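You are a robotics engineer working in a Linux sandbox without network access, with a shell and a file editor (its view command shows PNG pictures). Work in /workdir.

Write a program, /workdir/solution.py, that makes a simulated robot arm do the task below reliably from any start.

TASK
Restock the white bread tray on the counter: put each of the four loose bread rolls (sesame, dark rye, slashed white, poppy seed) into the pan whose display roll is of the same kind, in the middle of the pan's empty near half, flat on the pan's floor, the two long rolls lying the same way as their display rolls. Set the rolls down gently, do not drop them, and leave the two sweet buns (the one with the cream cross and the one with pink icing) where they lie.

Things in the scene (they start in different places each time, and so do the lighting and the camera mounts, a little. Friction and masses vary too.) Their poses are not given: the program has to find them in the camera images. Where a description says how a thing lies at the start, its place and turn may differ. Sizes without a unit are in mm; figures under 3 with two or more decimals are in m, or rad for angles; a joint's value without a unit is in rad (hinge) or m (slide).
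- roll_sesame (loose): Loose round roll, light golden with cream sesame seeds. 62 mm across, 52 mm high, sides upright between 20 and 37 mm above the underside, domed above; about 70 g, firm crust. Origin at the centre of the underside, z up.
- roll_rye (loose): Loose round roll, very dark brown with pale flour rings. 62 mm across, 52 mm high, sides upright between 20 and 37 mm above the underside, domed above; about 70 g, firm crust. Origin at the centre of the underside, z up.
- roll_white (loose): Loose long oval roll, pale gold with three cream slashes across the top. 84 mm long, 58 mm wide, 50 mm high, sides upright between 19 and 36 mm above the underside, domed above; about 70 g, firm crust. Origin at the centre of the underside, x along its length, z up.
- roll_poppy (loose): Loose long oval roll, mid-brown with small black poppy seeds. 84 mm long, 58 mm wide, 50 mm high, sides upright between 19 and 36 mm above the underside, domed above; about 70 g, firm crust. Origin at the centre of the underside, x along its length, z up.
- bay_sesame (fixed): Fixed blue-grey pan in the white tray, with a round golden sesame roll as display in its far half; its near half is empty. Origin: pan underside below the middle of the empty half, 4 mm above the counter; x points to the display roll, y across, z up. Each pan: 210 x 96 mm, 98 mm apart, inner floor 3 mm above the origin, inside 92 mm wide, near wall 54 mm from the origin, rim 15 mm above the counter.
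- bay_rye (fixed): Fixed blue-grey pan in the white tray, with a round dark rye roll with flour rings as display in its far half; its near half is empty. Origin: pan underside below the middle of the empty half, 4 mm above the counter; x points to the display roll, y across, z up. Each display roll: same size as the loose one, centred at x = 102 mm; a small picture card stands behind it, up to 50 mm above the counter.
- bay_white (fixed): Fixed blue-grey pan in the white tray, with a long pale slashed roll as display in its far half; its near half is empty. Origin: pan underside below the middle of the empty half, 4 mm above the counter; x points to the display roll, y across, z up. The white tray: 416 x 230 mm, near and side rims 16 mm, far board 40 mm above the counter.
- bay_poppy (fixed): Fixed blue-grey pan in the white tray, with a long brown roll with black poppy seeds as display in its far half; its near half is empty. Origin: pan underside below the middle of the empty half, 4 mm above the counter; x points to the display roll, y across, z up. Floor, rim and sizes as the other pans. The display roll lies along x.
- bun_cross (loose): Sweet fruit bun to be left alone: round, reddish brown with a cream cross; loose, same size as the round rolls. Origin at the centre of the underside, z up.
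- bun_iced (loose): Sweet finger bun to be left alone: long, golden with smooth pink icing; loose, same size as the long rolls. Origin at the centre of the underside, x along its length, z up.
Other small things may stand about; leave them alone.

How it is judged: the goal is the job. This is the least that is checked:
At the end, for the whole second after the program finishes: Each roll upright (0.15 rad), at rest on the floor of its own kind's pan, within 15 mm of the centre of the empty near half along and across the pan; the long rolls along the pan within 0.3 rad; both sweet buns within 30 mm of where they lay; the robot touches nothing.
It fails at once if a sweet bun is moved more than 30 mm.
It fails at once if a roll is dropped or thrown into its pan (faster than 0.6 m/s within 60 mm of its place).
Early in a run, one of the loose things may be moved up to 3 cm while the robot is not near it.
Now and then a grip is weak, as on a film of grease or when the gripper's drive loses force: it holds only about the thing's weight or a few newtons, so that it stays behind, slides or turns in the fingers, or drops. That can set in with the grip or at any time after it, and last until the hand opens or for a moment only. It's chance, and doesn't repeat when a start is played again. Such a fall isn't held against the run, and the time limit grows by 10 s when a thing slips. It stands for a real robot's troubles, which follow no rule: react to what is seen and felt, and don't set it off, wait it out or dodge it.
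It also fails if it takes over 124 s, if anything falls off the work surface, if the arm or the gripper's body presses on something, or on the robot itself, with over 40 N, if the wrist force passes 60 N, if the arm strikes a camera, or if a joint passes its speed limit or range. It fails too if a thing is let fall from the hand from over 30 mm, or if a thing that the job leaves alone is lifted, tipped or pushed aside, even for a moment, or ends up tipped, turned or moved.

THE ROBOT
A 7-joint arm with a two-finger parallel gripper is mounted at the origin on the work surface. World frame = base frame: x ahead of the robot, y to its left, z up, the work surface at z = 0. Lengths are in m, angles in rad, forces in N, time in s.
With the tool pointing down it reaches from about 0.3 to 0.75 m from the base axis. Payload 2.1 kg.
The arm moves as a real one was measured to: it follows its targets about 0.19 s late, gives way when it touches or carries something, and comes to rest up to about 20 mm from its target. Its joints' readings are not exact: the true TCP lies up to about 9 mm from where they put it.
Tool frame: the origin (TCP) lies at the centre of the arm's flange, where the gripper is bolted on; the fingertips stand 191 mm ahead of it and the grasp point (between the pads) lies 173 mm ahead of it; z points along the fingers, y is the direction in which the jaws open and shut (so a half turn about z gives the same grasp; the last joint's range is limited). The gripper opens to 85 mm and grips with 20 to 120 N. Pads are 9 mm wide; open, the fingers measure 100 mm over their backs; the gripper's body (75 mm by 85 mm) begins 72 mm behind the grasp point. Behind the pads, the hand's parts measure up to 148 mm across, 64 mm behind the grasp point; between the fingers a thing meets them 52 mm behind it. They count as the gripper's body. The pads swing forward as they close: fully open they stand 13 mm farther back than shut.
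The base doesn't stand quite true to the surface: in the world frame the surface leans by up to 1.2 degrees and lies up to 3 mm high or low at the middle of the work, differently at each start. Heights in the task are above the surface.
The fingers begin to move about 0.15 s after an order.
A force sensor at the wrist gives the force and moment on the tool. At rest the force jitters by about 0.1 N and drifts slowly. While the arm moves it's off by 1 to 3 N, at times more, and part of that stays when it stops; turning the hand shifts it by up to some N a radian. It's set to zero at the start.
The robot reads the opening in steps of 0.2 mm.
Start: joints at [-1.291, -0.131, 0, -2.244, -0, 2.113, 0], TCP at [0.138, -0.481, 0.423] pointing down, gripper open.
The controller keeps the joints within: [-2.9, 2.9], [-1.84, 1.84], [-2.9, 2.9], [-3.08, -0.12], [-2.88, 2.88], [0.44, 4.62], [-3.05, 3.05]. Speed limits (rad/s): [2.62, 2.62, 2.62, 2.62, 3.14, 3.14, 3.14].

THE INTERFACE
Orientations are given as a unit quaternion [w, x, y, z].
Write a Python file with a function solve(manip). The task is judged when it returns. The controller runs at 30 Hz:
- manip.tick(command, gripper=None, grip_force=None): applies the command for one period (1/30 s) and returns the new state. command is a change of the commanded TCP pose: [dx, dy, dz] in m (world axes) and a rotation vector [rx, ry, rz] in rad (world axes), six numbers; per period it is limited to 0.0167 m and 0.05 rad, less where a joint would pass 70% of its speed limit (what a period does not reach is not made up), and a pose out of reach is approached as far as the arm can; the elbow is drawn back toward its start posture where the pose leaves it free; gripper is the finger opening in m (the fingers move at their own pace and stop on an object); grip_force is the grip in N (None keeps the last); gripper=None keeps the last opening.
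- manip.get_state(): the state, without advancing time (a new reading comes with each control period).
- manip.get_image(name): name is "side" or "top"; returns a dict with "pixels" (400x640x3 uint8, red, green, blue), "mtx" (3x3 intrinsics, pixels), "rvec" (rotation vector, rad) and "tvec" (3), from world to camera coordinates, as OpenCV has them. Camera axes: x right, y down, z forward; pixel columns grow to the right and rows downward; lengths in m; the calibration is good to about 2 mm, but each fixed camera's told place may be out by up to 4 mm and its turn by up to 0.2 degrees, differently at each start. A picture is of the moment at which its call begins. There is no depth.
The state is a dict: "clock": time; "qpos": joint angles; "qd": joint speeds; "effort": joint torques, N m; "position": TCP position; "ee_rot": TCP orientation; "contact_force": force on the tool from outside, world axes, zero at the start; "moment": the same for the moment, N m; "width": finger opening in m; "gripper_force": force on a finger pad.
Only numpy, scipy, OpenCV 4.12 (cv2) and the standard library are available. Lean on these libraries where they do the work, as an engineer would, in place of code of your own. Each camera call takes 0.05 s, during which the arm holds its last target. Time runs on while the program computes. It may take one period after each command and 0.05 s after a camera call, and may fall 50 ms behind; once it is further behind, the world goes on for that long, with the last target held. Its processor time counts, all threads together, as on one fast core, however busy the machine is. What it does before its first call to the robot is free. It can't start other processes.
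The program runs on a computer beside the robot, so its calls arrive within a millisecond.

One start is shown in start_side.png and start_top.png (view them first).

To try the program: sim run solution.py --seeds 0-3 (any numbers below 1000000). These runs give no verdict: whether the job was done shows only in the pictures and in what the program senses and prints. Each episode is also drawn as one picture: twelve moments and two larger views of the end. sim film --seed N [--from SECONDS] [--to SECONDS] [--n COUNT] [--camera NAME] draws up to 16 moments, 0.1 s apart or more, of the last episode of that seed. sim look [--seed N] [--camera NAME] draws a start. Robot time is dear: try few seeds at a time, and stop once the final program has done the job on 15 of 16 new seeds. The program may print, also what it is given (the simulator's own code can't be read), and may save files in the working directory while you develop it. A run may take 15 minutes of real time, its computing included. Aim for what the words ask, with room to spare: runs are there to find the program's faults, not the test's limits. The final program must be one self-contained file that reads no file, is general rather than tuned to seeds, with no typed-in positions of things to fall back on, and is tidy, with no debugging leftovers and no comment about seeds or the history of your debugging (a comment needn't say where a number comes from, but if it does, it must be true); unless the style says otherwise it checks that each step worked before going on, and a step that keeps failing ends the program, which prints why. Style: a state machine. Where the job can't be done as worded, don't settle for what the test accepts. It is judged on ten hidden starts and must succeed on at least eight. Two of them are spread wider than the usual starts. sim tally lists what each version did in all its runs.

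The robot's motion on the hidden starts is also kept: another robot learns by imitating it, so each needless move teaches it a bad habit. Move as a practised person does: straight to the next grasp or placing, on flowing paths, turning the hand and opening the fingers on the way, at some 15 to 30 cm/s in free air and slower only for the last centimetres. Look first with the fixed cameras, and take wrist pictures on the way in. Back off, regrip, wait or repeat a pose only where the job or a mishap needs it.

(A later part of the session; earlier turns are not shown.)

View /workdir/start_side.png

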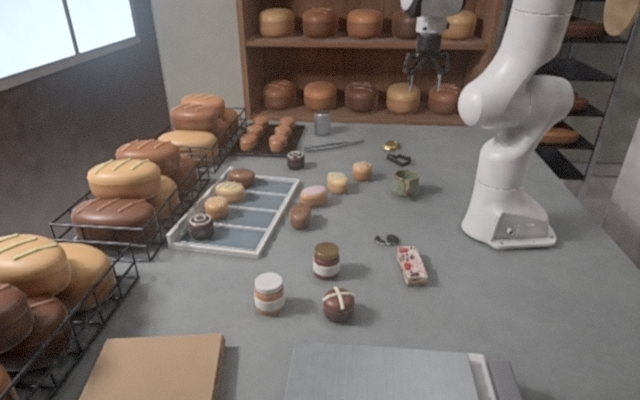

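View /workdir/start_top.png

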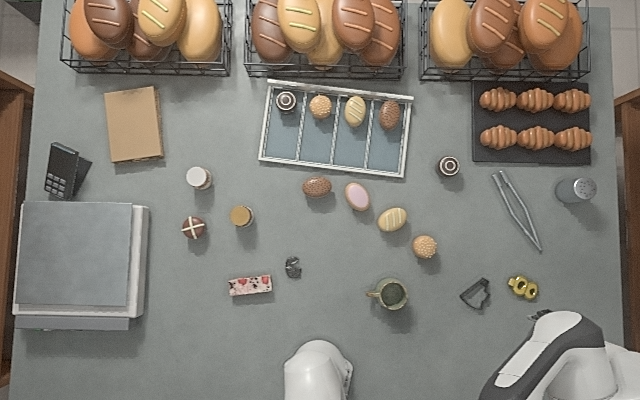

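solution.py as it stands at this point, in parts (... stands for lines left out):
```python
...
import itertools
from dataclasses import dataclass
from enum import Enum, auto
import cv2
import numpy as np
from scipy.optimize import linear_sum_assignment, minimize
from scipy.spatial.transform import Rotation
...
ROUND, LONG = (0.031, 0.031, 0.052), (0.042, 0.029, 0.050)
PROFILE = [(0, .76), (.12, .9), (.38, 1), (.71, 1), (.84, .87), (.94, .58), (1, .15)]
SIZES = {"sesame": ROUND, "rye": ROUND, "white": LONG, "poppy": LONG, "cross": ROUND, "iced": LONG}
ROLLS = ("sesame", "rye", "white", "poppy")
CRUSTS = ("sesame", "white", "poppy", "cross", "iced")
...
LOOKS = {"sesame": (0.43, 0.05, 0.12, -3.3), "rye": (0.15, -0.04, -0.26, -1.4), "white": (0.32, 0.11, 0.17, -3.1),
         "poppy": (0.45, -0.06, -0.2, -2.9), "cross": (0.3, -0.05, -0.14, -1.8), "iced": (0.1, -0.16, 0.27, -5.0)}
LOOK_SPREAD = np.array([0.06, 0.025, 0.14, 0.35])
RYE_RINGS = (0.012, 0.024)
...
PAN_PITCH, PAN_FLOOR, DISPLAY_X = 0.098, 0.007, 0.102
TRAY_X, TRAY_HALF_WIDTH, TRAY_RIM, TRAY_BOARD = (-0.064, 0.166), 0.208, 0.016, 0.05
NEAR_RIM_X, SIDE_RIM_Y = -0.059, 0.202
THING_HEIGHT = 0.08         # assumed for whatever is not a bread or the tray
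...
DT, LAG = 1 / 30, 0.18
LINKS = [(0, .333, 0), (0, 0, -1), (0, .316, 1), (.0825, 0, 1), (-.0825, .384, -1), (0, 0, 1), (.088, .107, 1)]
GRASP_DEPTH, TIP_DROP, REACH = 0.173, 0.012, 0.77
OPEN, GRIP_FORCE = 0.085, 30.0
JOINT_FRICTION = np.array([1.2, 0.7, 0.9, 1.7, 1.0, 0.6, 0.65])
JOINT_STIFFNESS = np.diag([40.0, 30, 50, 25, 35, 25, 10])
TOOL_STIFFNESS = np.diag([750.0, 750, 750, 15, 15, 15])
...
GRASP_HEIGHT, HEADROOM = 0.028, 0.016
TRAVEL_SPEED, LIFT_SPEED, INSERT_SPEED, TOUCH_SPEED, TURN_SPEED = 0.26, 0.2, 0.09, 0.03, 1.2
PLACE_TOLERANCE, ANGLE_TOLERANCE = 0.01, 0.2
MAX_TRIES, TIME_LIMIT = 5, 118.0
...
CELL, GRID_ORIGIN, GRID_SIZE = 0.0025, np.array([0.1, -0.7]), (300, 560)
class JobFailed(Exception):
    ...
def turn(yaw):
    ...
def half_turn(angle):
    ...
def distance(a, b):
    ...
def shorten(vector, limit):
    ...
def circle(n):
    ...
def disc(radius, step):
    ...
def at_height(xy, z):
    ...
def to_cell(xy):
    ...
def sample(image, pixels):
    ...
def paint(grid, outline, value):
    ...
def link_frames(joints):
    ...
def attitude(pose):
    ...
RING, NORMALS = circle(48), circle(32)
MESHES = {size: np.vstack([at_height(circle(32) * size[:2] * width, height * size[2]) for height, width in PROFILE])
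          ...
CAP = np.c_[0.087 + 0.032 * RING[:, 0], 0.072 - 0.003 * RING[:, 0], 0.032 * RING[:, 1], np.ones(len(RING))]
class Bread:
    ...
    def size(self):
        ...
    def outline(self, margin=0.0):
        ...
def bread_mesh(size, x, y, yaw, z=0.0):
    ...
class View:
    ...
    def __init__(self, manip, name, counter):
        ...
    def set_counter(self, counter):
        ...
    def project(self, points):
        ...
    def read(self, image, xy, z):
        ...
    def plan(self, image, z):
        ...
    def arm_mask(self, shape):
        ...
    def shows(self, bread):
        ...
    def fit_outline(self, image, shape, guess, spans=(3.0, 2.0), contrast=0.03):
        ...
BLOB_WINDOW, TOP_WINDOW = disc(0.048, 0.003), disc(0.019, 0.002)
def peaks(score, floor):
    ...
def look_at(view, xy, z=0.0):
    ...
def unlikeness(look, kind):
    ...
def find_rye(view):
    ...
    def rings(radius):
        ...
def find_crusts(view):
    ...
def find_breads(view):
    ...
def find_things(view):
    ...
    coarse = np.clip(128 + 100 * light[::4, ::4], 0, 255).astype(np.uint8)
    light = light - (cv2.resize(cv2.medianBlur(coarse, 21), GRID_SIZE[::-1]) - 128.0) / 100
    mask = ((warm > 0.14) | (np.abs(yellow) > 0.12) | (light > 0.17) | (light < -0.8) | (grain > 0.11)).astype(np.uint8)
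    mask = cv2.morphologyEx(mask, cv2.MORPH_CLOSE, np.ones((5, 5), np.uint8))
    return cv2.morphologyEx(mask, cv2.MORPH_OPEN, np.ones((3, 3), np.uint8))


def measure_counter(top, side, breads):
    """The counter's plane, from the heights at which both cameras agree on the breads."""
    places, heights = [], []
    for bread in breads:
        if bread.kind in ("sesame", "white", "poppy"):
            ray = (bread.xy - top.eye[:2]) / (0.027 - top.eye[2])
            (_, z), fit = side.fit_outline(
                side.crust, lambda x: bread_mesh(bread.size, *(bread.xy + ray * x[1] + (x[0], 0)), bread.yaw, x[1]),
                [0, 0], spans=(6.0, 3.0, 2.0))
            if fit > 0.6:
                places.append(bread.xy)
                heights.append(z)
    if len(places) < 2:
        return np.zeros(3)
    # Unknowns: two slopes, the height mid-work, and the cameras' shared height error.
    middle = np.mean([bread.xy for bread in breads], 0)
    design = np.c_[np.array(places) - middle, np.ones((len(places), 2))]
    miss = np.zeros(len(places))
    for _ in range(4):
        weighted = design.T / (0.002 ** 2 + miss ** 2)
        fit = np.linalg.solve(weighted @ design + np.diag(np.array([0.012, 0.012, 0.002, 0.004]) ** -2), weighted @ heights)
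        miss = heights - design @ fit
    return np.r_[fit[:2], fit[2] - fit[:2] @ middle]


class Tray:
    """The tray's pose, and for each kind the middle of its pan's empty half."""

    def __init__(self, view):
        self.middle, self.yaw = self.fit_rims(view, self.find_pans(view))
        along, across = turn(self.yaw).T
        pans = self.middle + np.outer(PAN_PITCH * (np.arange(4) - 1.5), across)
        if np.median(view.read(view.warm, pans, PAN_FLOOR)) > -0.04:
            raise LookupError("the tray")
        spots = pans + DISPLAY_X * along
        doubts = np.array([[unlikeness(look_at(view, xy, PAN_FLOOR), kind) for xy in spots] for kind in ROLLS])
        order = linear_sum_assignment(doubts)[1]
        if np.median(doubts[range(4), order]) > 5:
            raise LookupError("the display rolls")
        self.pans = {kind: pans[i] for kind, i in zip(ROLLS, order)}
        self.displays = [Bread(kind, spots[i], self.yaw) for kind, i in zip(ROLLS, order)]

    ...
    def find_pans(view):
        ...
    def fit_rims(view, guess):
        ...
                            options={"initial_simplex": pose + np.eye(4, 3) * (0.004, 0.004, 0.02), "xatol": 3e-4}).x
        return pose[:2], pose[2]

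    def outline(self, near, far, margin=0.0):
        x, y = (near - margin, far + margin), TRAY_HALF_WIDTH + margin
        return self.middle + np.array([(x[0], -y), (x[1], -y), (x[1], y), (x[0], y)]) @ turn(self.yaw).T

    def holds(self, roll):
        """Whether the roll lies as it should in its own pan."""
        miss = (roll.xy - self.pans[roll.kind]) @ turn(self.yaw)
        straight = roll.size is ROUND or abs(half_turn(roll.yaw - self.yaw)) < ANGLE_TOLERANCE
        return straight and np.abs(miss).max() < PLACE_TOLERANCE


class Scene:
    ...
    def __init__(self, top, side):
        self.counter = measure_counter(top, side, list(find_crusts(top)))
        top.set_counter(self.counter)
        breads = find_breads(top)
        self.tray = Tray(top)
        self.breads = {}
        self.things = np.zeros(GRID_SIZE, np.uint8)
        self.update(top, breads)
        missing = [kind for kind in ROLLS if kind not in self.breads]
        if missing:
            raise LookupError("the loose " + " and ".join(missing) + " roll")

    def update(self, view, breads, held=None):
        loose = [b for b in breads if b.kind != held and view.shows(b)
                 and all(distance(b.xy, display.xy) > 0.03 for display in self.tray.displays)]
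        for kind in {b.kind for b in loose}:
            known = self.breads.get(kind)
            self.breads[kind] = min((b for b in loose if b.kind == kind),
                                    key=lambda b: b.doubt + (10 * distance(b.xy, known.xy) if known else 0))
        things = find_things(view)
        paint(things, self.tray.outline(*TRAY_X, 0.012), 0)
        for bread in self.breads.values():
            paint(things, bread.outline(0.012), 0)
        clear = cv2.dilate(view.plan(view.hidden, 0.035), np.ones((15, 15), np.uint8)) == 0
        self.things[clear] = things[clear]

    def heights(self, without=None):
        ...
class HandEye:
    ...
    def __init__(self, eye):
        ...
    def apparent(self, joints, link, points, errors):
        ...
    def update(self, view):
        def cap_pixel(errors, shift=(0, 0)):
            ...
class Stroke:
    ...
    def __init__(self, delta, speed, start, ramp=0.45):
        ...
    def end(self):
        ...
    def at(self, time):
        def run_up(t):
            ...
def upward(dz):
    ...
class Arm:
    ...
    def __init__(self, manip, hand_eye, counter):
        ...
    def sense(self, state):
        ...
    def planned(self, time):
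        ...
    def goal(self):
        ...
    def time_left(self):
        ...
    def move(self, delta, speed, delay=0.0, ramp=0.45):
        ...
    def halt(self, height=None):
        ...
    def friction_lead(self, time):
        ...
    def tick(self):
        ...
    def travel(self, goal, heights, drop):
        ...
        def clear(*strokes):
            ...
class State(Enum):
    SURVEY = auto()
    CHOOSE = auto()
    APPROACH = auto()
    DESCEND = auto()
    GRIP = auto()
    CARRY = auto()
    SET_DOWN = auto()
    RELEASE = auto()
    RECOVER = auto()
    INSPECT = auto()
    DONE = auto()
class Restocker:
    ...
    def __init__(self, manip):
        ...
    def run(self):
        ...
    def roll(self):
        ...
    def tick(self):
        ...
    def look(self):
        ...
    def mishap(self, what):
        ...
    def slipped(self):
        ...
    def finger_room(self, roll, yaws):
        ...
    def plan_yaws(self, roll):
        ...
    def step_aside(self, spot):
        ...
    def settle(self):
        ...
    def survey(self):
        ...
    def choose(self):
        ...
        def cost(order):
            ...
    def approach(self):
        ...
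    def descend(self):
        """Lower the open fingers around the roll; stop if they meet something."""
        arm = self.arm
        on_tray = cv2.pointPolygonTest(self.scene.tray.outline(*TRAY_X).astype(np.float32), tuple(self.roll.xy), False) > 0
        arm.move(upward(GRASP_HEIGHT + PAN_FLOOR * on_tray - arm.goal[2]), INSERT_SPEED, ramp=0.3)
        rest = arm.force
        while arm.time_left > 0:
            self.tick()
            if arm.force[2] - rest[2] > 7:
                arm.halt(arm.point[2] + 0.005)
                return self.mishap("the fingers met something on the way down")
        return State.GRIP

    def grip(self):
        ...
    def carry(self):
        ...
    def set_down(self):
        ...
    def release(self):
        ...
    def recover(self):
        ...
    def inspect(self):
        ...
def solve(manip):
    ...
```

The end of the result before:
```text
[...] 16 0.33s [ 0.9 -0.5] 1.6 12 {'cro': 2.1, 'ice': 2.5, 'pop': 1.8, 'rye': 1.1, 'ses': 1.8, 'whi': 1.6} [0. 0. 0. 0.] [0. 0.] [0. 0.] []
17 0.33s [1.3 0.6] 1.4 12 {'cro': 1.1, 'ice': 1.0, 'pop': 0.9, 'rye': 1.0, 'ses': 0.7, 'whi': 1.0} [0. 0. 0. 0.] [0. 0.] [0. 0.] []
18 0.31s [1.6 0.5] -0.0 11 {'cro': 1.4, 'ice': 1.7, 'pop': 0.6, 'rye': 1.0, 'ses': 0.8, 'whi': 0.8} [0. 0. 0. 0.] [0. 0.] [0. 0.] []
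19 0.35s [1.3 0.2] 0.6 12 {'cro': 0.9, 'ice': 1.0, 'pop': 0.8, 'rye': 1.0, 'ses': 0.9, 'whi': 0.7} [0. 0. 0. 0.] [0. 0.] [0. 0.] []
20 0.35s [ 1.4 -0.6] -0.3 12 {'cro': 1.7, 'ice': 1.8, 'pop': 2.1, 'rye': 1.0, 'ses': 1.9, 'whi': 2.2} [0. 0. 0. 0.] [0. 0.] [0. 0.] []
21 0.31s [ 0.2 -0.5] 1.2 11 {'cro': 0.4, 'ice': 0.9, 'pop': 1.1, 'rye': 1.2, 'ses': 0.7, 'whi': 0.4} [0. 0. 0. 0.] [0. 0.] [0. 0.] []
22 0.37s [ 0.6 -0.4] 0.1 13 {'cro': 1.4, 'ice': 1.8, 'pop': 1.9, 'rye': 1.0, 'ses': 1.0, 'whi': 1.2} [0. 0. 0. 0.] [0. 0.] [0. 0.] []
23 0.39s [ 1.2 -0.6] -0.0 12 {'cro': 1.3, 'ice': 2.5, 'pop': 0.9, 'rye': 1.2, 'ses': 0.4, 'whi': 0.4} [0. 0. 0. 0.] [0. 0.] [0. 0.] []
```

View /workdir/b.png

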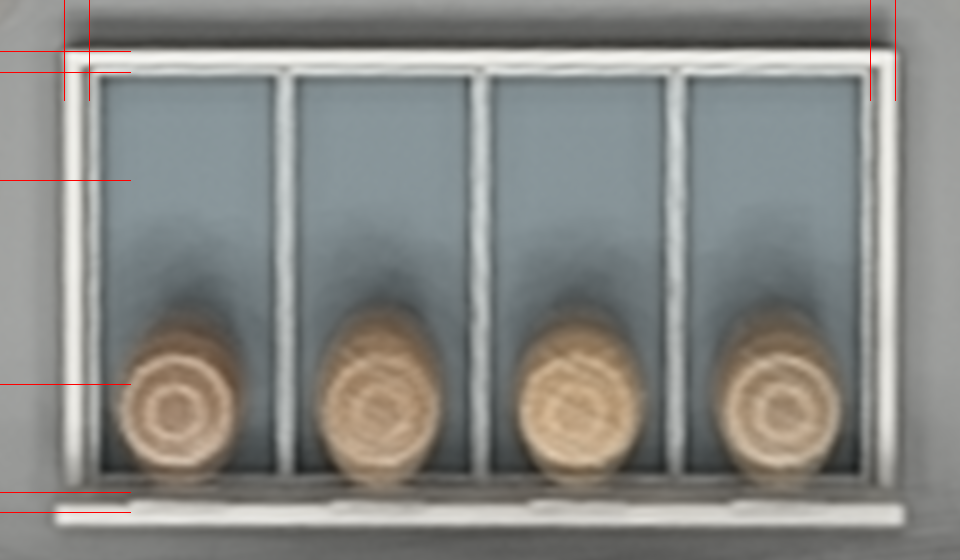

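```bash
cd /workdir; cat > edlib.py <<'E'
s=open('solution.py').read()
def rep(a,b):
    global s
    assert s.count(a)==1,(s.count(a),a)
    s=s.replace(a,b)
def span(a,b,new):
    global s
    i=s.index(a);j=s.index(b,i);s=s[:i]+new+s[j:]
def save(): open('solution.py','w').write(s)
E
cat > ed.py <<'E'
from edlib import *
rep('def measure_counter(top, side, breads):','def measure_counter(top, side, tray):')
rep('''    for bread in breads:
        if bread.kind in ("sesame", "white", "poppy"):''','''    for bread in find_crusts(top):
        if bread.kind in ("sesame", "white", "poppy"):''')
rep('''                [0, 0], spans=(6.0, 3.0, 2.0))''','''                [0, tray.floor(bread.xy)], spans=(6.0, 3.0, 2.0))''')
rep('heights.append(z)','heights.append(z - tray.floor(bread.xy))')
rep('np.mean([bread.xy for bread in breads], 0)','np.mean(places, 0)')
rep('''    def __init__(self, view):
        self.middle, self.yaw = self.fit_rims(view, self.find_pans(view))
''','''    def __init__(self, view, guess):
        self.middle, self.yaw = self.fit_rims(view, guess)
''')
rep('''    def holds(self, roll):''','''    def floor(self, xy):
        """Height of what a roll at xy lies on."""
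        x, y = (xy - self.middle) @ turn(self.yaw)
        return PAN_FLOOR if TRAY_X[0] < x < TRAY_X[1] and abs(y) < TRAY_HALF_WIDTH else 0.0

    def holds(self, roll):''')
span('        self.counter = measure_counter(top, side, list','        self.breads = {}','''        rough = Tray.find_pans(top)
        self.counter = measure_counter(top, side, Tray(top, rough))
        top.set_counter(self.counter)
        self.tray = Tray(top, rough)
''')
rep('self.update(top, breads)','self.update(top, find_breads(top))')
rep('''        for kind in {b.kind for b in loose}:''','''        for bread in loose:
            bread.xy = bread.xy + (view.eye[:2] - bread.xy) * self.tray.floor(bread.xy) / view.eye[2]
        for kind in {b.kind for b in loose}:''')
span('        on_tray = cv2.point','        rest = arm.force','''        arm.move(upward(GRASP_HEIGHT + self.scene.tray.floor(self.roll.xy) - arm.goal[2]), INSERT_SPEED, ramp=0.3)
''')
save()
E
python3 ed.py; OMP_NUM_THREADS=1 python3 off.py | cut -c1-30 | paste - - - -
cat > devtail.py <<'E'

import pickle as _pk
_solve=solve
def solve(manip):
    L={'tick':[],'img':[],'ev':[]};H={}
    class W:
        def get_state(s): return manip.get_state()
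        def get_image(s,n):
            st=manip.get_state();im=manip.get_image(n);L['img'].append((n,st,im));return im
        def tick(s,c,g=None,f=None):
            st=manip.tick(c,g,f);a=H['r'].arm
            L['tick'].append((H['s'],st,np.array(c),g,a.point.copy(),a.miss.copy(),a.planned(st['clock'])));return st
    for x in State:
        n=x.name.lower()
        if hasattr(Restocker,n):
            def w(self,_f=getattr(Restocker,n),_n=n):
                H['r']=self;H['s']=_n
                L['ev'].append((manip.get_state()['clock'],_n,self.kind,{k:(b.xy.copy(),b.yaw,b.seen,b.doubt) for k,b in self.scene.breads.items()} if self.scene else None));return _f(self)
            setattr(Restocker,n,w)
    try: _solve(W())
    finally:
        r=H['r'];sc=r.scene
        if sc:
            print('end errors',{k:(((sc.breads[k].xy-sc.tray.pans[k])@turn(sc.tray.yaw)*1e3).round(1).tolist(),round(float(half_turn(sc.breads[k].yaw-sc.tray.yaw)),2) if SIZES[k] is LONG else '') for k in ROLLS})
            b0=L['ev'][1][3];print('buns moved',{k:round(1e3*float(distance(b0[k][0],sc.breads[k].xy)),1) for k in('cross','iced') if k in b0})
            L['counter']=sc.counter;L['err']=r.hand_eye.errors;L['tray']=(sc.tray.middle,sc.tray.yaw,sc.tray.pans)
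        for n in('top','side'):W().get_image(n)
        i=0
        while True:
            try: f=open('/workdir/runs/r%d.pkl'%i,'xb');break
            except FileExistsError: i+=1
        _pk.dump(L,f);f.close();print('log',i)
E
mkdir -p runs; cat > go.sh <<'E'
cd /workdir; cat solution.py devtail.py > dev.py; sim run dev.py --seeds $1
E
time bash go.sh 0-1
```

```text
0 0.60s [-0.4  0.8] 0.2 10 {'c	1 0.65s [-0.6  0.3] -0.0 12 {'	2 0.41s [0.2 0.8] -0.2 13 {'cr	3 0.35s [ 0.6 -0.2] 0.2 13 {'c
4 0.44s [-0.7 -0.2] 0.2 12 {'c	5 0.32s [-0.  1.] 0.6 11 {'cro	6 0.34s [-0.4  0.1] 0.6 11 {'c	7 0.35s [0.3 0.7] 0.8 12 {'cro
8 0.34s [-0.5 -0.2] 1.4 13 {'c	9 0.36s [-0.8  0. ] -0.9 12 {'	10 0.37s [-0.9  0.5] -0.0 12 {	11 0.32s [ 0.2 -0.2] -0.2 12 {
12 0.30s [ 0.5 -0.6] 0.7 12 {'	13 0.33s [-0.8  0.4] 0.7 13 {'	14 0.30s [-0.1 -0.3] 0.2 11 {'	15 0.30s [-0.1  0.6] 0.3 12 {'
16 0.31s [-0.1 -0.6] 1.6 12 {'	17 0.34s [0.3 0.6] 1.7 12 {'cr	18 0.34s [0.6 0.4] -0.6 11 {'c	19 0.35s [0.5 0.4] 0.4 12 {'cr
20 0.35s [ 0.4 -0.6] 0.1 12 {'	21 0.35s [-1.  -0.2] 0.8 11 {'	22 0.38s [-0.4 -0.2] 0.7 13 {'	23 0.45s [ 0.  -0.6] 0.8 12 {'
seed 0: ran (30.99 s, 0.12 s of it while the program computed)
  peaks (forces smoothed over 0.04 s; joint_speed as a share of its limit): {'wrist_N': 10.93, 'joint_speed': 0.39}
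  printed:
    All four rolls lie in their pans.
    end errors {'sesame': ([4.0, 5.7], ''), 'rye': ([1.9, -3.1], ''), 'white': ([3.2, 3.3], 0.05), 'poppy': ([6.7, 3.4], -0.01)}
    buns moved {'cross': 0.1, 'iced': 0.2}
    log 1
seed 1: ran (31.39 s, 0.23 s of it while the program computed)
  peaks (forces smoothed over 0.04 s; joint_speed as a share of its limit): {'wrist_N': 9.01, 'joint_speed': 0.58}
  printed:
    All four rolls lie in their pans.
    end errors {'sesame': ([5.0, 4.2], ''), 'rye': ([2.8, 4.8], ''), 'white': ([3.4, 3.2], 0.04), 'poppy': ([7.2, 5.2], 0.02)}
    buns moved {'cross': 0.2, 'iced': 0.3}
    log 0
seed 0 drawn, picture: /workdir/pics/film_31_0.png
seed 1 drawn, picture: /workdir/pics/film_31_1.png
2 run

real	2m16.423s
user	0m0.076s
sys	0m0.019s
```

View /workdir/pics/film_31_0.png

```bash
cd /workdir; cat > show.py <<'E'
import pickle,sys,numpy as np
np.set_printoptions(precision=1,suppress=True,linewidth=200,formatter={'float':'{:6.1f}'.format})
L=pickle.load(open(f'runs/r{sys.argv[1]}.pkl','rb'));a,b,k=float(sys.argv[2]),float(sys.argv[3]),int(sys.argv[4])
print([(round(e[0],1),e[1]) for e in L['ev']]);print(L['err']*1e3,L['counter']*1e3)
for n,s,c,g,p,m,pl in [x for x in L['tick'] if a<=x[1]['clock']<=b][::k]:
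    print('%5.2f %-8s'%(s['clock'],n),p*1e3,'%5.2f'%pl[3],m[:3]*1e3,s['contact_force'],'%.1f %.1f'%(s['width']*1e3,s['gripper_force']))
E
python3 show.py 1 2 12 2
```

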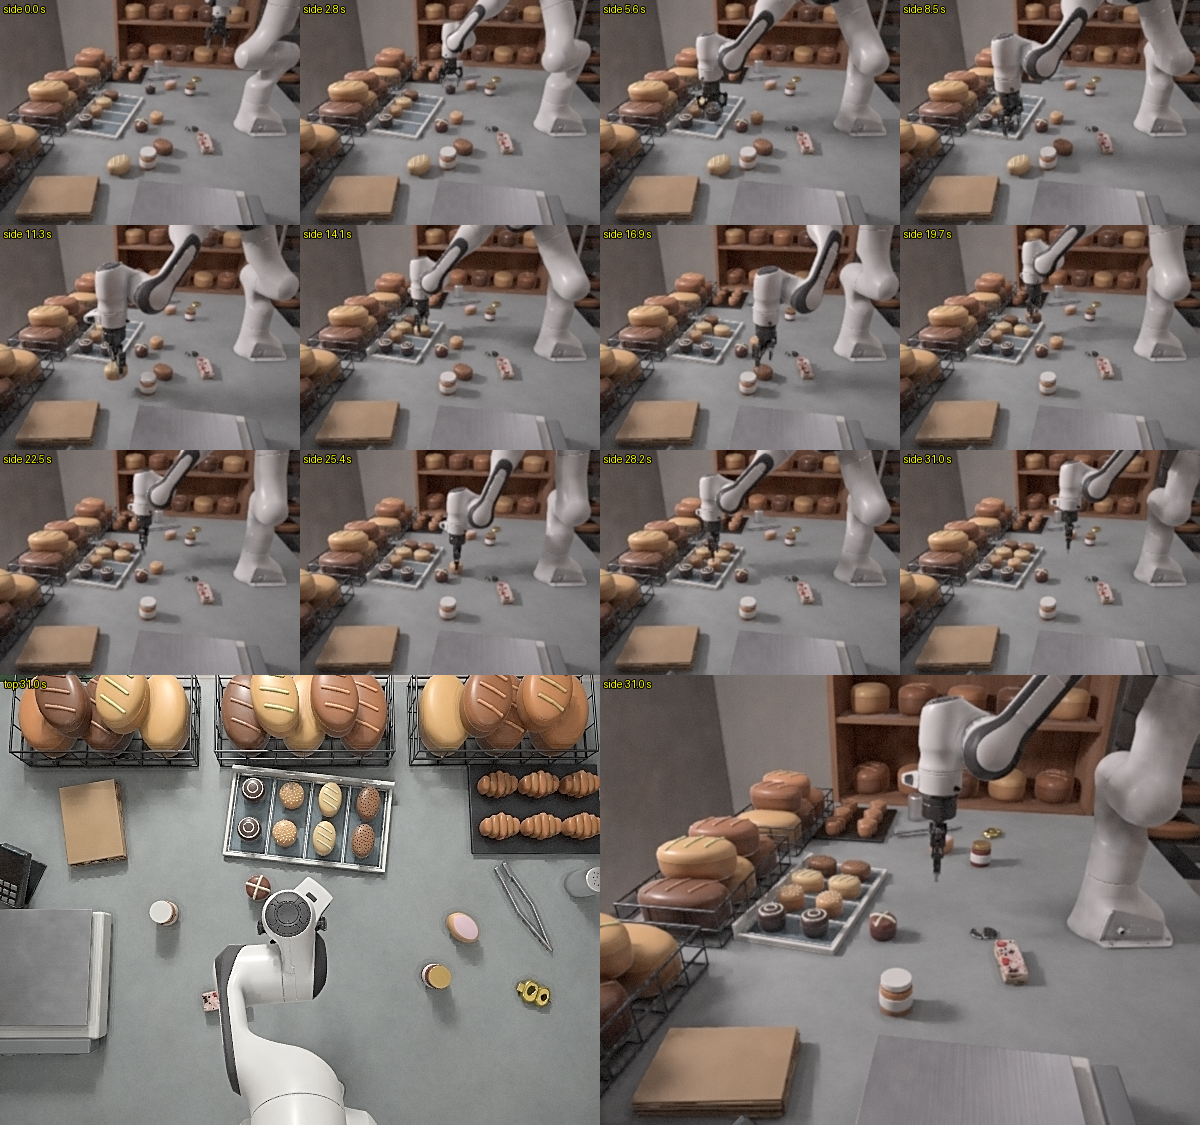

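```text
[(0.0, 'survey'), (0.2, 'choose'), (0.2, 'approach'), (2.1, 'descend'), (3.0, 'grip'), (3.5, 'carry'), (5.7, 'set_down'), (6.6, 'release'), (6.9, 'choose'), (6.9, 'approach'), (9.1, 'descend'), (10.1, 'grip'), (10.6, 'carry'), (12.7, 'set_down'), (13.6, 'release'), (13.9, 'choose'), (13.9, 'approach'), (16.3, 'descend'), (17.2, 'grip'), (17.7, 'carry'), (20.1, 'set_down'), (20.8, 'release'), (21.1, 'choose'), (21.1, 'approach'), (23.7, 'descend'), (24.6, 'grip'), (25.0, 'carry'), (26.4, 'set_down'), (27.3, 'release'), (27.5, 'choose'), (27.5, 'inspect')]
[  -1.3    1.9   -1.8   -1.6    0.7   -0.2    0.0    2.8    0.7   -1.8    1.1   -0.9   -0.7] [  -7.4   13.5    3.9]
 2.01 approach [ 453.6 -327.5  135.8] -1.19 [  -0.4   -1.2   -0.4] [   0.5   -0.5   -0.2] 85.0 0.0
 2.08 approach [ 468.7 -319.9  121.7] -1.19 [  -0.0   -1.4    0.5] [  -0.3    0.2   -0.8] 85.0 0.0
 2.14 descend  [ 482.6 -312.5  109.1] -1.19 [   0.4   -1.9    1.0] [  -1.1    1.5   -0.3] 85.0 0.0
 2.21 descend  [ 494.9 -306.2   98.3] -1.19 [  -0.2   -2.7    1.7] [  -1.4    0.6   -0.6] 85.0 0.0
 2.27 descend  [ 504.7 -301.9   89.9] -1.19 [  -1.6   -3.0    3.0] [   1.0    1.4   -0.3] 85.0 0.0
 2.34 descend  [ 511.2 -299.9   83.8] -1.19 [  -3.4   -2.6    4.9] [   0.9    1.1   -0.5] 85.0 0.0
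 2.41 descend  [ 514.3 -300.1   79.7] -1.19 [  -4.6   -1.5    6.2] [   0.1    0.7   -0.7] 85.0 0.0
 2.48 descend  [ 514.4 -301.9   76.8] -1.19 [  -4.4    0.4    5.7] [  -0.8    0.4   -0.2] 85.0 0.0
 2.54 descend  [ 513.3 -304.3   74.8] -1.19 [  -3.3    2.8    2.8] [  -1.6   -0.2    0.4] 85.0 0.0
 2.61 descend  [ 512.0 -306.2   72.4] -1.19 [  -2.0    4.7   -0.7] [  -0.8   -0.5    0.4] 85.0 0.0
 2.67 descend  [ 511.1 -306.7   68.6] -1.19 [  -1.1    5.2   -2.9] [  -0.6    0.1    0.4] 85.0 0.0
 2.74 descend  [ 510.9 -306.0   63.1] -1.19 [  -0.9    4.5   -3.4] [  -0.4    0.8   -0.7] 85.0 0.0
 2.81 descend  [ 510.9 -304.6   56.2] -1.19 [  -0.9    3.1   -2.5] [  -0.4    0.2   -0.1] 85.0 0.0
 2.88 descend  [ 511.1 -303.3   48.9] -1.19 [  -1.1    1.8   -1.2] [  -0.3   -0.2   -0.2] 85.0 0.0
 2.94 descend  [ 510.9 -302.4   41.6] -1.19 [  -0.9    0.9    0.1] [   0.2    0.8   -0.4] 85.0 0.0
 3.01 descend  [ 510.5 -302.1   35.0] -1.19 [  -0.5    0.6    0.9] [  -1.5   -0.7   -0.3] 85.0 0.0
 3.12 grip     [ 510.0 -302.0   29.9] -1.19 [  -0.0    0.5    1.5] [  -0.6    0.2   -0.9] 85.0 0.0
 3.19 grip     [ 509.7 -300.8   25.0] -1.19 [   0.3   -0.7    3.1] [  -0.7   -0.1   -0.6] 85.0 0.0
 3.26 grip     [ 509.9 -300.3   24.7] -1.19 [   0.1   -1.2    3.3] [  -0.3    0.1   -0.0] 83.7 0.0
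 3.33 grip     [ 510.2 -300.0   24.7] -1.19 [  -0.2   -1.5    3.3] [  -0.5   -0.0   -0.2] 74.1 0.0
 3.39 grip     [ 510.2 -299.9   24.7] -1.19 [  -0.2   -1.6    3.3] [  -1.5   -0.2    0.9] 64.2 0.5
 3.46 grip     [ 510.3 -300.3   24.9] -1.19 [  -0.3   -1.2    3.1] [  -0.7    0.3    0.1] 59.8 32.8
 3.52 carry    [ 511.0 -300.9   26.5] -1.19 [  -1.0   -0.6    1.5] [  -0.5    0.2   -0.6] 59.8 32.8
 3.59 carry    [ 511.0 -301.0   26.5] -1.19 [  -1.0   -0.5    1.5] [  -0.9    0.4   -0.7] 59.8 32.8
 3.66 carry    [ 510.8 -301.1   26.3] -1.19 [  -0.8   -0.4    1.7] [  -1.1    0.1   -1.4] 59.8 32.8
 3.73 carry    [ 511.2 -300.4   26.3] -1.19 [  -1.2   -1.1    1.9] [  -1.2    0.1   -1.3] 59.8 32.8
 3.79 carry    [ 512.1 -299.7   27.3] -1.19 [  -2.1   -1.8    2.8] [  -0.8   -0.5   -1.5] 59.8 32.8
 3.86 carry    [ 513.4 -299.7   30.0] -1.19 [  -3.3   -1.7    4.9] [  -0.8   -0.5   -1.8] 59.8 32.8
 3.92 carry    [ 514.2 -299.5   34.9] -1.19 [  -3.7   -0.3    7.3] [  -1.6   -0.8   -2.1] 59.8 32.8
 4.04 carry    [ 515.5 -296.7   41.9] -1.19 [  -3.7    1.3    8.1] [  -0.9   -1.5    0.4] 59.8 32.8
 4.11 carry    [ 522.2 -283.8   55.8] -1.19 [  -5.5    4.9    2.9] [  -0.1   -1.5    0.5] 59.8 32.8
 4.17 carry    [ 526.8 -272.1   61.7] -1.19 [  -5.9    7.2   -1.7] [  -0.8   -3.0    0.7] 59.8 32.8
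 4.24 carry    [ 530.6 -255.5   64.0] -1.19 [  -4.9    6.7   -4.0] [  -0.5   -1.5    0.9] 59.8 32.8
 4.31 carry    [ 534.0 -235.1   63.2] -1.19 [  -3.3    3.0   -3.2] [  -0.8    0.2   -1.1] 59.8 32.8
 4.38 carry    [ 537.3 -213.8   60.6] -1.19 [  -1.7   -1.7   -0.6] [  -2.0    2.0   -1.1] 59.8 32.8
 4.44 carry    [ 541.0 -193.7   58.2] -1.19 [  -0.5   -5.2    1.8] [  -0.8    0.5   -1.4] 59.8 32.8
 4.51 carry    [ 545.1 -176.4   57.0] -1.19 [   0.4   -5.8    3.0] [  -0.3    0.6   -1.8] 59.8 32.8
 4.58 carry    [ 549.5 -161.3   57.0] -1.19 [   0.9   -4.3    3.0] [  -0.6    0.2   -1.6] 59.8 32.8
 4.64 carry    [ 553.9 -147.0   57.6] -1.19 [   1.4   -2.1    2.4] [   0.4   -0.3   -0.8] 59.8 32.8
 4.71 carry    [ 558.1 -132.1   58.0] -1.19 [   2.1   -0.3    2.0] [  -1.6   -1.5   -0.6] 59.8 32.8
 4.78 carry    [ 562.8 -116.4   58.8] -1.19 [   2.4    0.6    1.2] [  -1.7   -1.4   -0.8] 59.8 32.8
 4.84 carry    [ 567.5  -99.8   60.2] -1.19 [   2.6    0.6   -0.2] [  -1.0   -0.7   -0.9] 59.8 32.8
 4.96 carry    [ 572.5  -82.5   61.9] -1.19 [   2.6   -0.1   -1.9] [  -0.2    0.3    0.1] 59.8 32.8
 5.03 carry    [ 581.5  -52.8   63.3] -1.19 [   2.2   -0.7   -3.3] [  -0.1   -0.0   -1.1] 59.8 32.8
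 5.09 carry    [ 585.7  -38.0   63.0] -1.19 [   2.9    1.1   -3.0] [  -1.7   -0.6   -2.1] 59.8 32.8
 5.16 carry    [ 590.1  -22.8   62.2] -1.19 [   3.5    2.5   -2.2] [  -2.5   -1.7   -3.0] 59.8 32.8
 5.22 carry    [ 595.2   -6.1   61.4] -1.19 [   3.3    2.4   -1.4] [   0.6   -1.8   -1.0] 59.8 32.8
 5.29 carry    [ 600.8   12.1   60.7] -1.19 [   2.7    0.9   -0.7] [   0.1   -0.9   -1.5] 59.8 32.8
 5.36 carry    [ 606.2   30.3   60.3] -1.19 [   2.2   -0.7   -0.3] [  -0.7    0.6   -0.5] 59.8 32.8
 5.42 carry    [ 611.2   47.9   60.0] -1.19 [   2.1   -1.7   -0.0] [  -1.2    0.7   -1.6] 59.8 32.8
 5.49 carry    [ 616.0   64.7   59.8] -1.19 [   2.2   -1.9    0.2] [  -1.3   -0.5    0.1] 59.8 32.8
 5.56 carry    [ 620.8   80.9   59.9] -1.19 [   2.4   -1.5    0.1] [  -0.5    0.3    0.4] 59.8 32.8
 5.62 carry    [ 625.7   96.7   60.1] -1.19 [   2.5   -0.7   -0.1] [  -1.3    0.6   -0.7] 59.8 32.8
 5.69 set_down [ 630.4  111.8   60.1] -1.19 [   2.4   -0.3   -0.1] [  -0.1    0.9    0.7] 59.8 32.8
 5.76 set_down [ 634.4  125.6   59.8] -1.19 [   2.2   -1.0    0.2] [  -0.3    0.2   -0.4] 59.8 32.8
 5.83 set_down [ 638.0  136.6   59.4] -1.19 [   1.5   -2.4    0.6] [  -0.2    0.8   -0.4] 59.8 32.8
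 5.89 set_down [ 640.9  143.7   58.5] -1.19 [   0.3   -3.7    1.5] [  -0.3    0.8    0.0] 59.8 32.8
 5.96 set_down [ 643.2  146.4   57.2] -1.19 [  -1.2   -3.8    2.2] [   0.2    1.4   -0.3] 59.8 32.8
 6.03 set_down [ 643.4  145.0   54.9] -1.19 [  -1.3   -2.0    2.1] [  -0.9    0.9   -0.1] 59.8 32.8
 6.09 set_down [ 643.5  141.7   52.1] -1.19 [  -1.4    1.4    0.7] [  -0.3    0.3   -0.7] 59.8 32.8
 6.16 set_down [ 644.2  138.7   48.9] -1.19 [  -2.1    4.3   -1.0] [  -0.9   -0.4   -0.2] 59.8 32.8
 6.22 set_down [ 644.7  137.4   44.8] -1.19 [  -2.6    5.7   -1.6] [  -1.0   -1.2   -0.6] 59.8 32.8
 6.29 set_down [ 644.4  137.8   40.2] -1.19 [  -2.3    5.2   -0.7] [  -1.3   -0.9   -0.6] 59.8 32.8
 6.36 set_down [ 643.7  139.3   35.9] -1.19 [  -1.6    3.7    1.1] [  -0.8    0.0   -1.2] 59.8 32.8
 6.42 set_down [ 643.0  140.8   32.3] -1.19 [  -0.9    2.2    2.7] [  -1.6    0.0    0.9] 59.8 32.7
 6.49 set_down [ 643.7  141.4   32.1] -1.19 [  -1.6    1.7    0.9] [  -1.5    0.1    0.9] 59.8 33.0
 6.56 set_down [ 643.9  141.3   32.1] -1.19 [  -1.8    1.7   -1.1] [  -1.8   -0.3    2.8] 59.8 33.1
 6.67 release  [ 643.9  141.3   31.9] -1.19 [  -1.8    1.8   -2.9] [  -2.3   -0.5    5.8] 59.8 33.4
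 6.74 release  [ 644.5  141.1   31.6] -1.19 [  -2.4    1.9    0.3] [  -1.9   -1.3    6.1] 59.8 33.4
 6.81 release  [ 644.7  141.3   31.6] -1.19 [  -2.6    1.8    0.4] [  -0.6   -0.5   -0.1] 61.2 0.3
 6.88 release  [ 644.6  141.8   31.3] -1.19 [  -2.5    1.2    0.6] [  -0.7   -0.1    0.3] 70.8 0.0
 6.94 approach [ 644.4  142.4   31.1] -1.19 [  -2.3    0.6    0.8] [  -0.9    0.2    0.1] 80.8 0.0
 7.01 approach [ 644.4  142.7   31.0] -1.19 [  -2.2    0.3    0.9] [  -0.8   -0.0    0.1] 85.0 0.0
 7.08 approach [ 644.4  142.9   30.9] -1.19 [  -2.2    0.1    1.0] [  -0.7    0.0    0.2] 85.0 0.0
 7.19 approach [ 644.0  144.5   30.9] -1.19 [  -1.9   -1.5    2.1] [  -0.6    0.3    0.2] 85.0 0.0
 7.26 approach [ 644.0  145.3   31.6] -1.19 [  -1.9   -2.2    4.9] [  -0.8    0.5   -1.7] 85.0 0.0
 7.33 approach [ 643.7  145.7   34.4] -1.19 [  -1.6   -2.7    8.5] [  -0.1    0.4   -1.7] 85.0 0.0
 7.39 approach [ 643.5  145.6   41.3] -1.19 [  -1.4   -2.6   10.7] [  -1.1    0.6    0.2] 85.0 0.0
 7.46 approach [ 643.8  145.1   52.2] -1.18 [  -1.7   -2.1   10.1] [  -0.9    1.4   -0.4] 85.0 0.0
 7.53 approach [ 644.2  144.4   65.4] -1.15 [  -2.1   -1.4    6.7] [  -0.5    0.5    0.1] 85.0 0.0
 7.64 approach [ 644.3  144.7   86.5] -1.05 [  -2.7   -0.6   -2.7] [  -1.0   -0.5    1.1] 85.0 0.0
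 7.71 approach [ 643.4  146.8   93.5] -0.98 [  -3.1    0.0   -7.1] [  -0.6    0.2    1.7] 85.0 0.0
 7.78 approach [ 640.8  151.1   95.7] -0.90 [  -2.7    0.8   -8.7] [  -1.3   -0.6    1.1] 85.0 0.0
 7.84 approach [ 635.8  157.3   93.3] -0.82 [  -1.1    2.0   -6.3] [  -0.8   -0.5    0.2] 85.0 0.0
 7.91 approach [ 630.0  165.9   89.4] -0.74 [   0.4    2.7   -2.4] [  -2.8    1.1    0.9] 85.0 0.0
 7.97 approach [ 624.4  176.9   86.1] -0.66 [   1.2    2.0    0.9] [  -3.7   -0.7   -1.0] 85.0 0.0
 8.09 approach [ 619.5  189.1   84.1] -0.52 [   1.3    0.3    2.9] [  -4.1    0.6    0.4] 85.0 0.0
 8.16 approach [ 611.9  209.8   83.5] -0.44 [   0.5   -2.1    3.5] [  -4.8   -1.0   -0.2] 85.0 0.0
 8.22 approach [ 608.3  219.4   84.1] -0.36 [  -0.6   -1.2    2.9] [  -4.5   -0.5    0.9] 85.0 0.0
 8.29 approach [ 604.0  228.9   84.7] -0.28 [  -1.1   -0.3    2.3] [  -3.4   -1.5   -0.6] 85.0 0.0
 8.36 approach [ 598.9  239.2   85.1] -0.20 [  -0.8   -0.2    1.9] [  -5.8   -3.9    0.3] 85.0 0.0
 8.43 approach [ 593.4  250.3   85.2] -0.12 [  -0.2   -0.7    1.8] [  -6.1   -2.5    0.9] 85.0 0.0
 8.49 approach [ 588.1  261.5   85.2] -0.04 [   0.3   -1.5    1.8] [  -6.9   -1.8    0.8] 85.0 0.0
 8.61 approach [ 579.8  280.0   85.7]  0.10 [   0.2   -1.7    1.3] [  -7.2   -3.4   -1.4] 85.0 0.0
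 8.68 approach [ 575.5  289.3   86.0]  0.18 [  -0.3   -0.6    1.0] [  -6.3   -4.8   -1.1] 85.0 0.0
 8.74 approach [ 571.2  298.3   86.4]  0.26 [  -0.8    0.9    0.6] [  -5.7   -4.4    0.4] 85.0 0.0
 8.81 approach [ 565.8  308.5   86.9]  0.34 [  -0.2    1.2    0.1] [  -6.8   -4.4   -1.1] 85.0 0.0
 8.88 approach [ 559.8  319.8   87.7]  0.42 [   0.9    0.4   -0.7] [  -8.2   -5.1   -1.4] 85.0 0.0
 8.94 approach [ 554.1  331.2   88.4]  0.50 [   1.9   -0.6   -1.4] [  -9.4   -6.2   -0.3] 85.0 0.0
 9.01 approach [ 548.9  342.3   88.7]  0.57 [   2.3   -1.2   -1.7] [  -7.6   -6.0    1.3] 85.0 0.0
 9.07 approach [ 544.2  352.6   88.6]  0.62 [   2.2   -1.0   -1.6] [  -8.3   -7.2    0.7] 85.0 0.0
 9.14 approach [ 540.0  362.0   88.1]  0.66 [   1.6   -0.1   -1.1] [  -7.3   -7.0    0.8] 85.0 0.0
 9.21 descend  [ 536.1  370.6   87.4]  0.67 [   1.2    0.6   -0.4] [  -9.1   -8.3   -1.2] 85.0 0.0
 9.28 descend  [ 532.9  378.3   86.8]  0.68 [   1.0    0.4    0.2] [  -7.9   -7.2    0.4] 85.0 0.0
 9.34 descend  [ 530.5  384.6   86.3]  0.68 [   1.0   -0.7    0.7] [  -7.3   -6.8    0.1] 85.0 0.0
 9.41 descend  [ 528.5  388.4   85.4]  0.68 [   1.8   -1.7    1.0] [  -8.8   -7.3    0.7] 85.0 0.0
 9.47 descend  [ 527.8  389.2   84.1]  0.68 [   2.0   -1.5   -0.2] [  -8.0   -7.9    0.8] 85.0 0.0
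 9.54 descend  [ 529.1  388.0   81.9]  0.68 [   0.7   -0.3   -1.3] [  -7.5   -7.9   -0.1] 85.0 0.0
 9.61 descend  [ 530.8  386.2   78.2]  0.68 [  -1.1    1.5   -2.6] [  -6.5   -8.5    1.7] 85.0 0.0
 9.68 descend  [ 531.7  384.7   72.7]  0.68 [  -1.9    3.0   -3.0] [  -7.0   -8.9    1.2] 85.0 0.0
 9.74 descend  [ 531.7  384.0   65.9]  0.68 [  -1.9    3.8   -2.2] [  -7.8   -8.3    0.2] 85.0 0.0
 9.81 descend  [ 531.3  384.1   58.5]  0.68 [  -1.5    3.7   -0.8] [  -7.9   -8.2   -0.1] 85.0 0.0
 9.88 descend  [ 530.8  384.7   51.2]  0.68 [  -1.0    3.1    0.5] [  -8.3   -7.7   -0.1] 85.0 0.0
 9.94 descend  [ 530.3  385.0   44.3]  0.68 [  -0.6    2.7    1.4] [  -8.2   -7.3   -0.9] 85.0 0.0
10.01 descend  [ 529.9  385.1   38.1]  0.68 [  -0.2    2.6    1.6] [  -8.4   -7.2   -1.1] 85.0 0.0
10.07 descend  [ 529.7  385.0   32.9]  0.68 [   0.1    2.8    1.3] [  -7.8   -7.3   -0.5] 85.0 0.0
10.19 grip     [ 529.1  385.3   28.9]  0.68 [   0.7    2.5    1.4] [  -7.9   -7.2   -0.3] 85.0 0.0
10.26 grip     [ 526.9  386.5   25.6]  0.68 [   2.9    1.2    2.4] [  -8.4   -8.0   -0.4] 85.0 0.0
10.32 grip     [ 526.7  386.9   25.7]  0.68 [   3.0    0.9    2.3] [  -7.7   -8.1   -0.0] 83.7 0.0
10.39 grip     [ 527.8  387.1   26.3]  0.68 [   1.9    0.7    1.7] [  -7.7   -7.8   -0.5] 74.1 0.0
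10.46 grip     [ 529.0  387.2   26.9]  0.68 [   0.8    0.6    1.1] [  -7.6   -8.0   -0.2] 64.2 0.0
10.53 grip     [ 529.5  387.4   27.2]  0.68 [   0.2    0.3    0.8] [  -9.6   -9.8    3.0] 55.1 31.1
10.59 carry    [ 530.3  388.1   28.3]  0.68 [  -0.5   -0.3   -0.3] [  -7.0   -7.3    0.0] 55.1 32.0
10.66 carry    [ 530.4  388.5   28.4]  0.68 [  -0.6   -0.8   -0.4] [  -7.4   -8.3   -0.6] 55.1 32.0
10.72 carry    [ 530.0  388.7   27.9]  0.68 [  -0.2   -0.9    0.1] [  -7.8   -8.3   -0.5] 55.1 32.0
10.79 carry    [ 529.7  388.7   27.6]  0.68 [   0.0   -1.0    0.4] [  -8.2   -8.7    1.2] 55.1 32.2
10.86 carry    [ 529.2  389.4   27.7]  0.68 [   0.6   -1.7    0.8] [  -8.2   -8.3   -1.0] 55.1 32.0
10.93 carry    [ 528.5  390.6   28.4]  0.67 [   1.2   -2.8    2.6] [  -7.8   -8.2   -1.9] 55.1 32.0
10.99 carry    [ 529.0  391.1   30.8]  0.65 [   0.7   -3.5    5.4] [  -8.3   -7.5   -2.4] 55.1 32.0
11.11 carry    [ 530.6  389.6   36.2]  0.61 [  -0.5   -3.6    8.2] [  -8.1   -8.1   -2.4] 55.1 32.0
11.18 carry    [ 536.1  380.8   54.7]  0.58 [  -3.9   -5.1    9.5] [  -9.5   -5.9   -1.5] 55.1 32.0
11.24 carry    [ 539.9  373.1   67.8]  0.54 [  -5.4   -8.4    8.3] [  -8.4   -4.4   -0.9] 55.1 32.0
11.31 carry    [ 543.5  361.2   81.4]  0.51 [  -6.2  -10.9    5.4] [  -8.4   -6.8    0.6] 55.1 32.0
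11.38 carry    [ 548.7  344.8   94.3]  0.48 [  -8.0  -11.0    0.7] [  -7.9   -7.0    0.6] 55.1 32.1
11.44 carry    [ 553.0  323.7  103.9]  0.45 [  -8.9   -6.9   -3.8] [  -7.7   -8.3   -1.5] 55.1 32.0
11.51 carry    [ 555.8  300.6  109.3]  0.42 [  -8.2   -0.8   -6.8] [  -7.4   -7.5   -1.4] 55.1 32.0
11.57 carry    [ 556.6  278.6  110.5]  0.39 [  -5.5    4.2   -7.5] [  -8.0   -7.3    0.3] 55.1 32.0
11.64 carry    [ 556.4  259.7  109.0]  0.36 [  -1.9    6.2   -6.0] [  -8.1   -7.7    1.7] 55.1 32.0
11.71 carry    [ 557.2  243.7  106.2]  0.33 [   0.8    5.2   -3.2] [  -8.7   -6.5   -0.2] 55.1 32.0
11.78 carry    [ 559.4  229.1  103.7]  0.30 [   2.0    2.8   -0.7] [  -8.5   -6.3   -0.2] 55.1 32.0
11.84 carry    [ 562.4  213.7  102.0]  0.27 [   2.5    1.2    1.0] [  -8.8   -6.0   -0.6] 55.1 32.0
11.91 carry    [ 565.8  197.0  101.6]  0.24 [   2.4    0.9    1.4] [  -6.9   -5.3    0.1] 55.1 32.0
```

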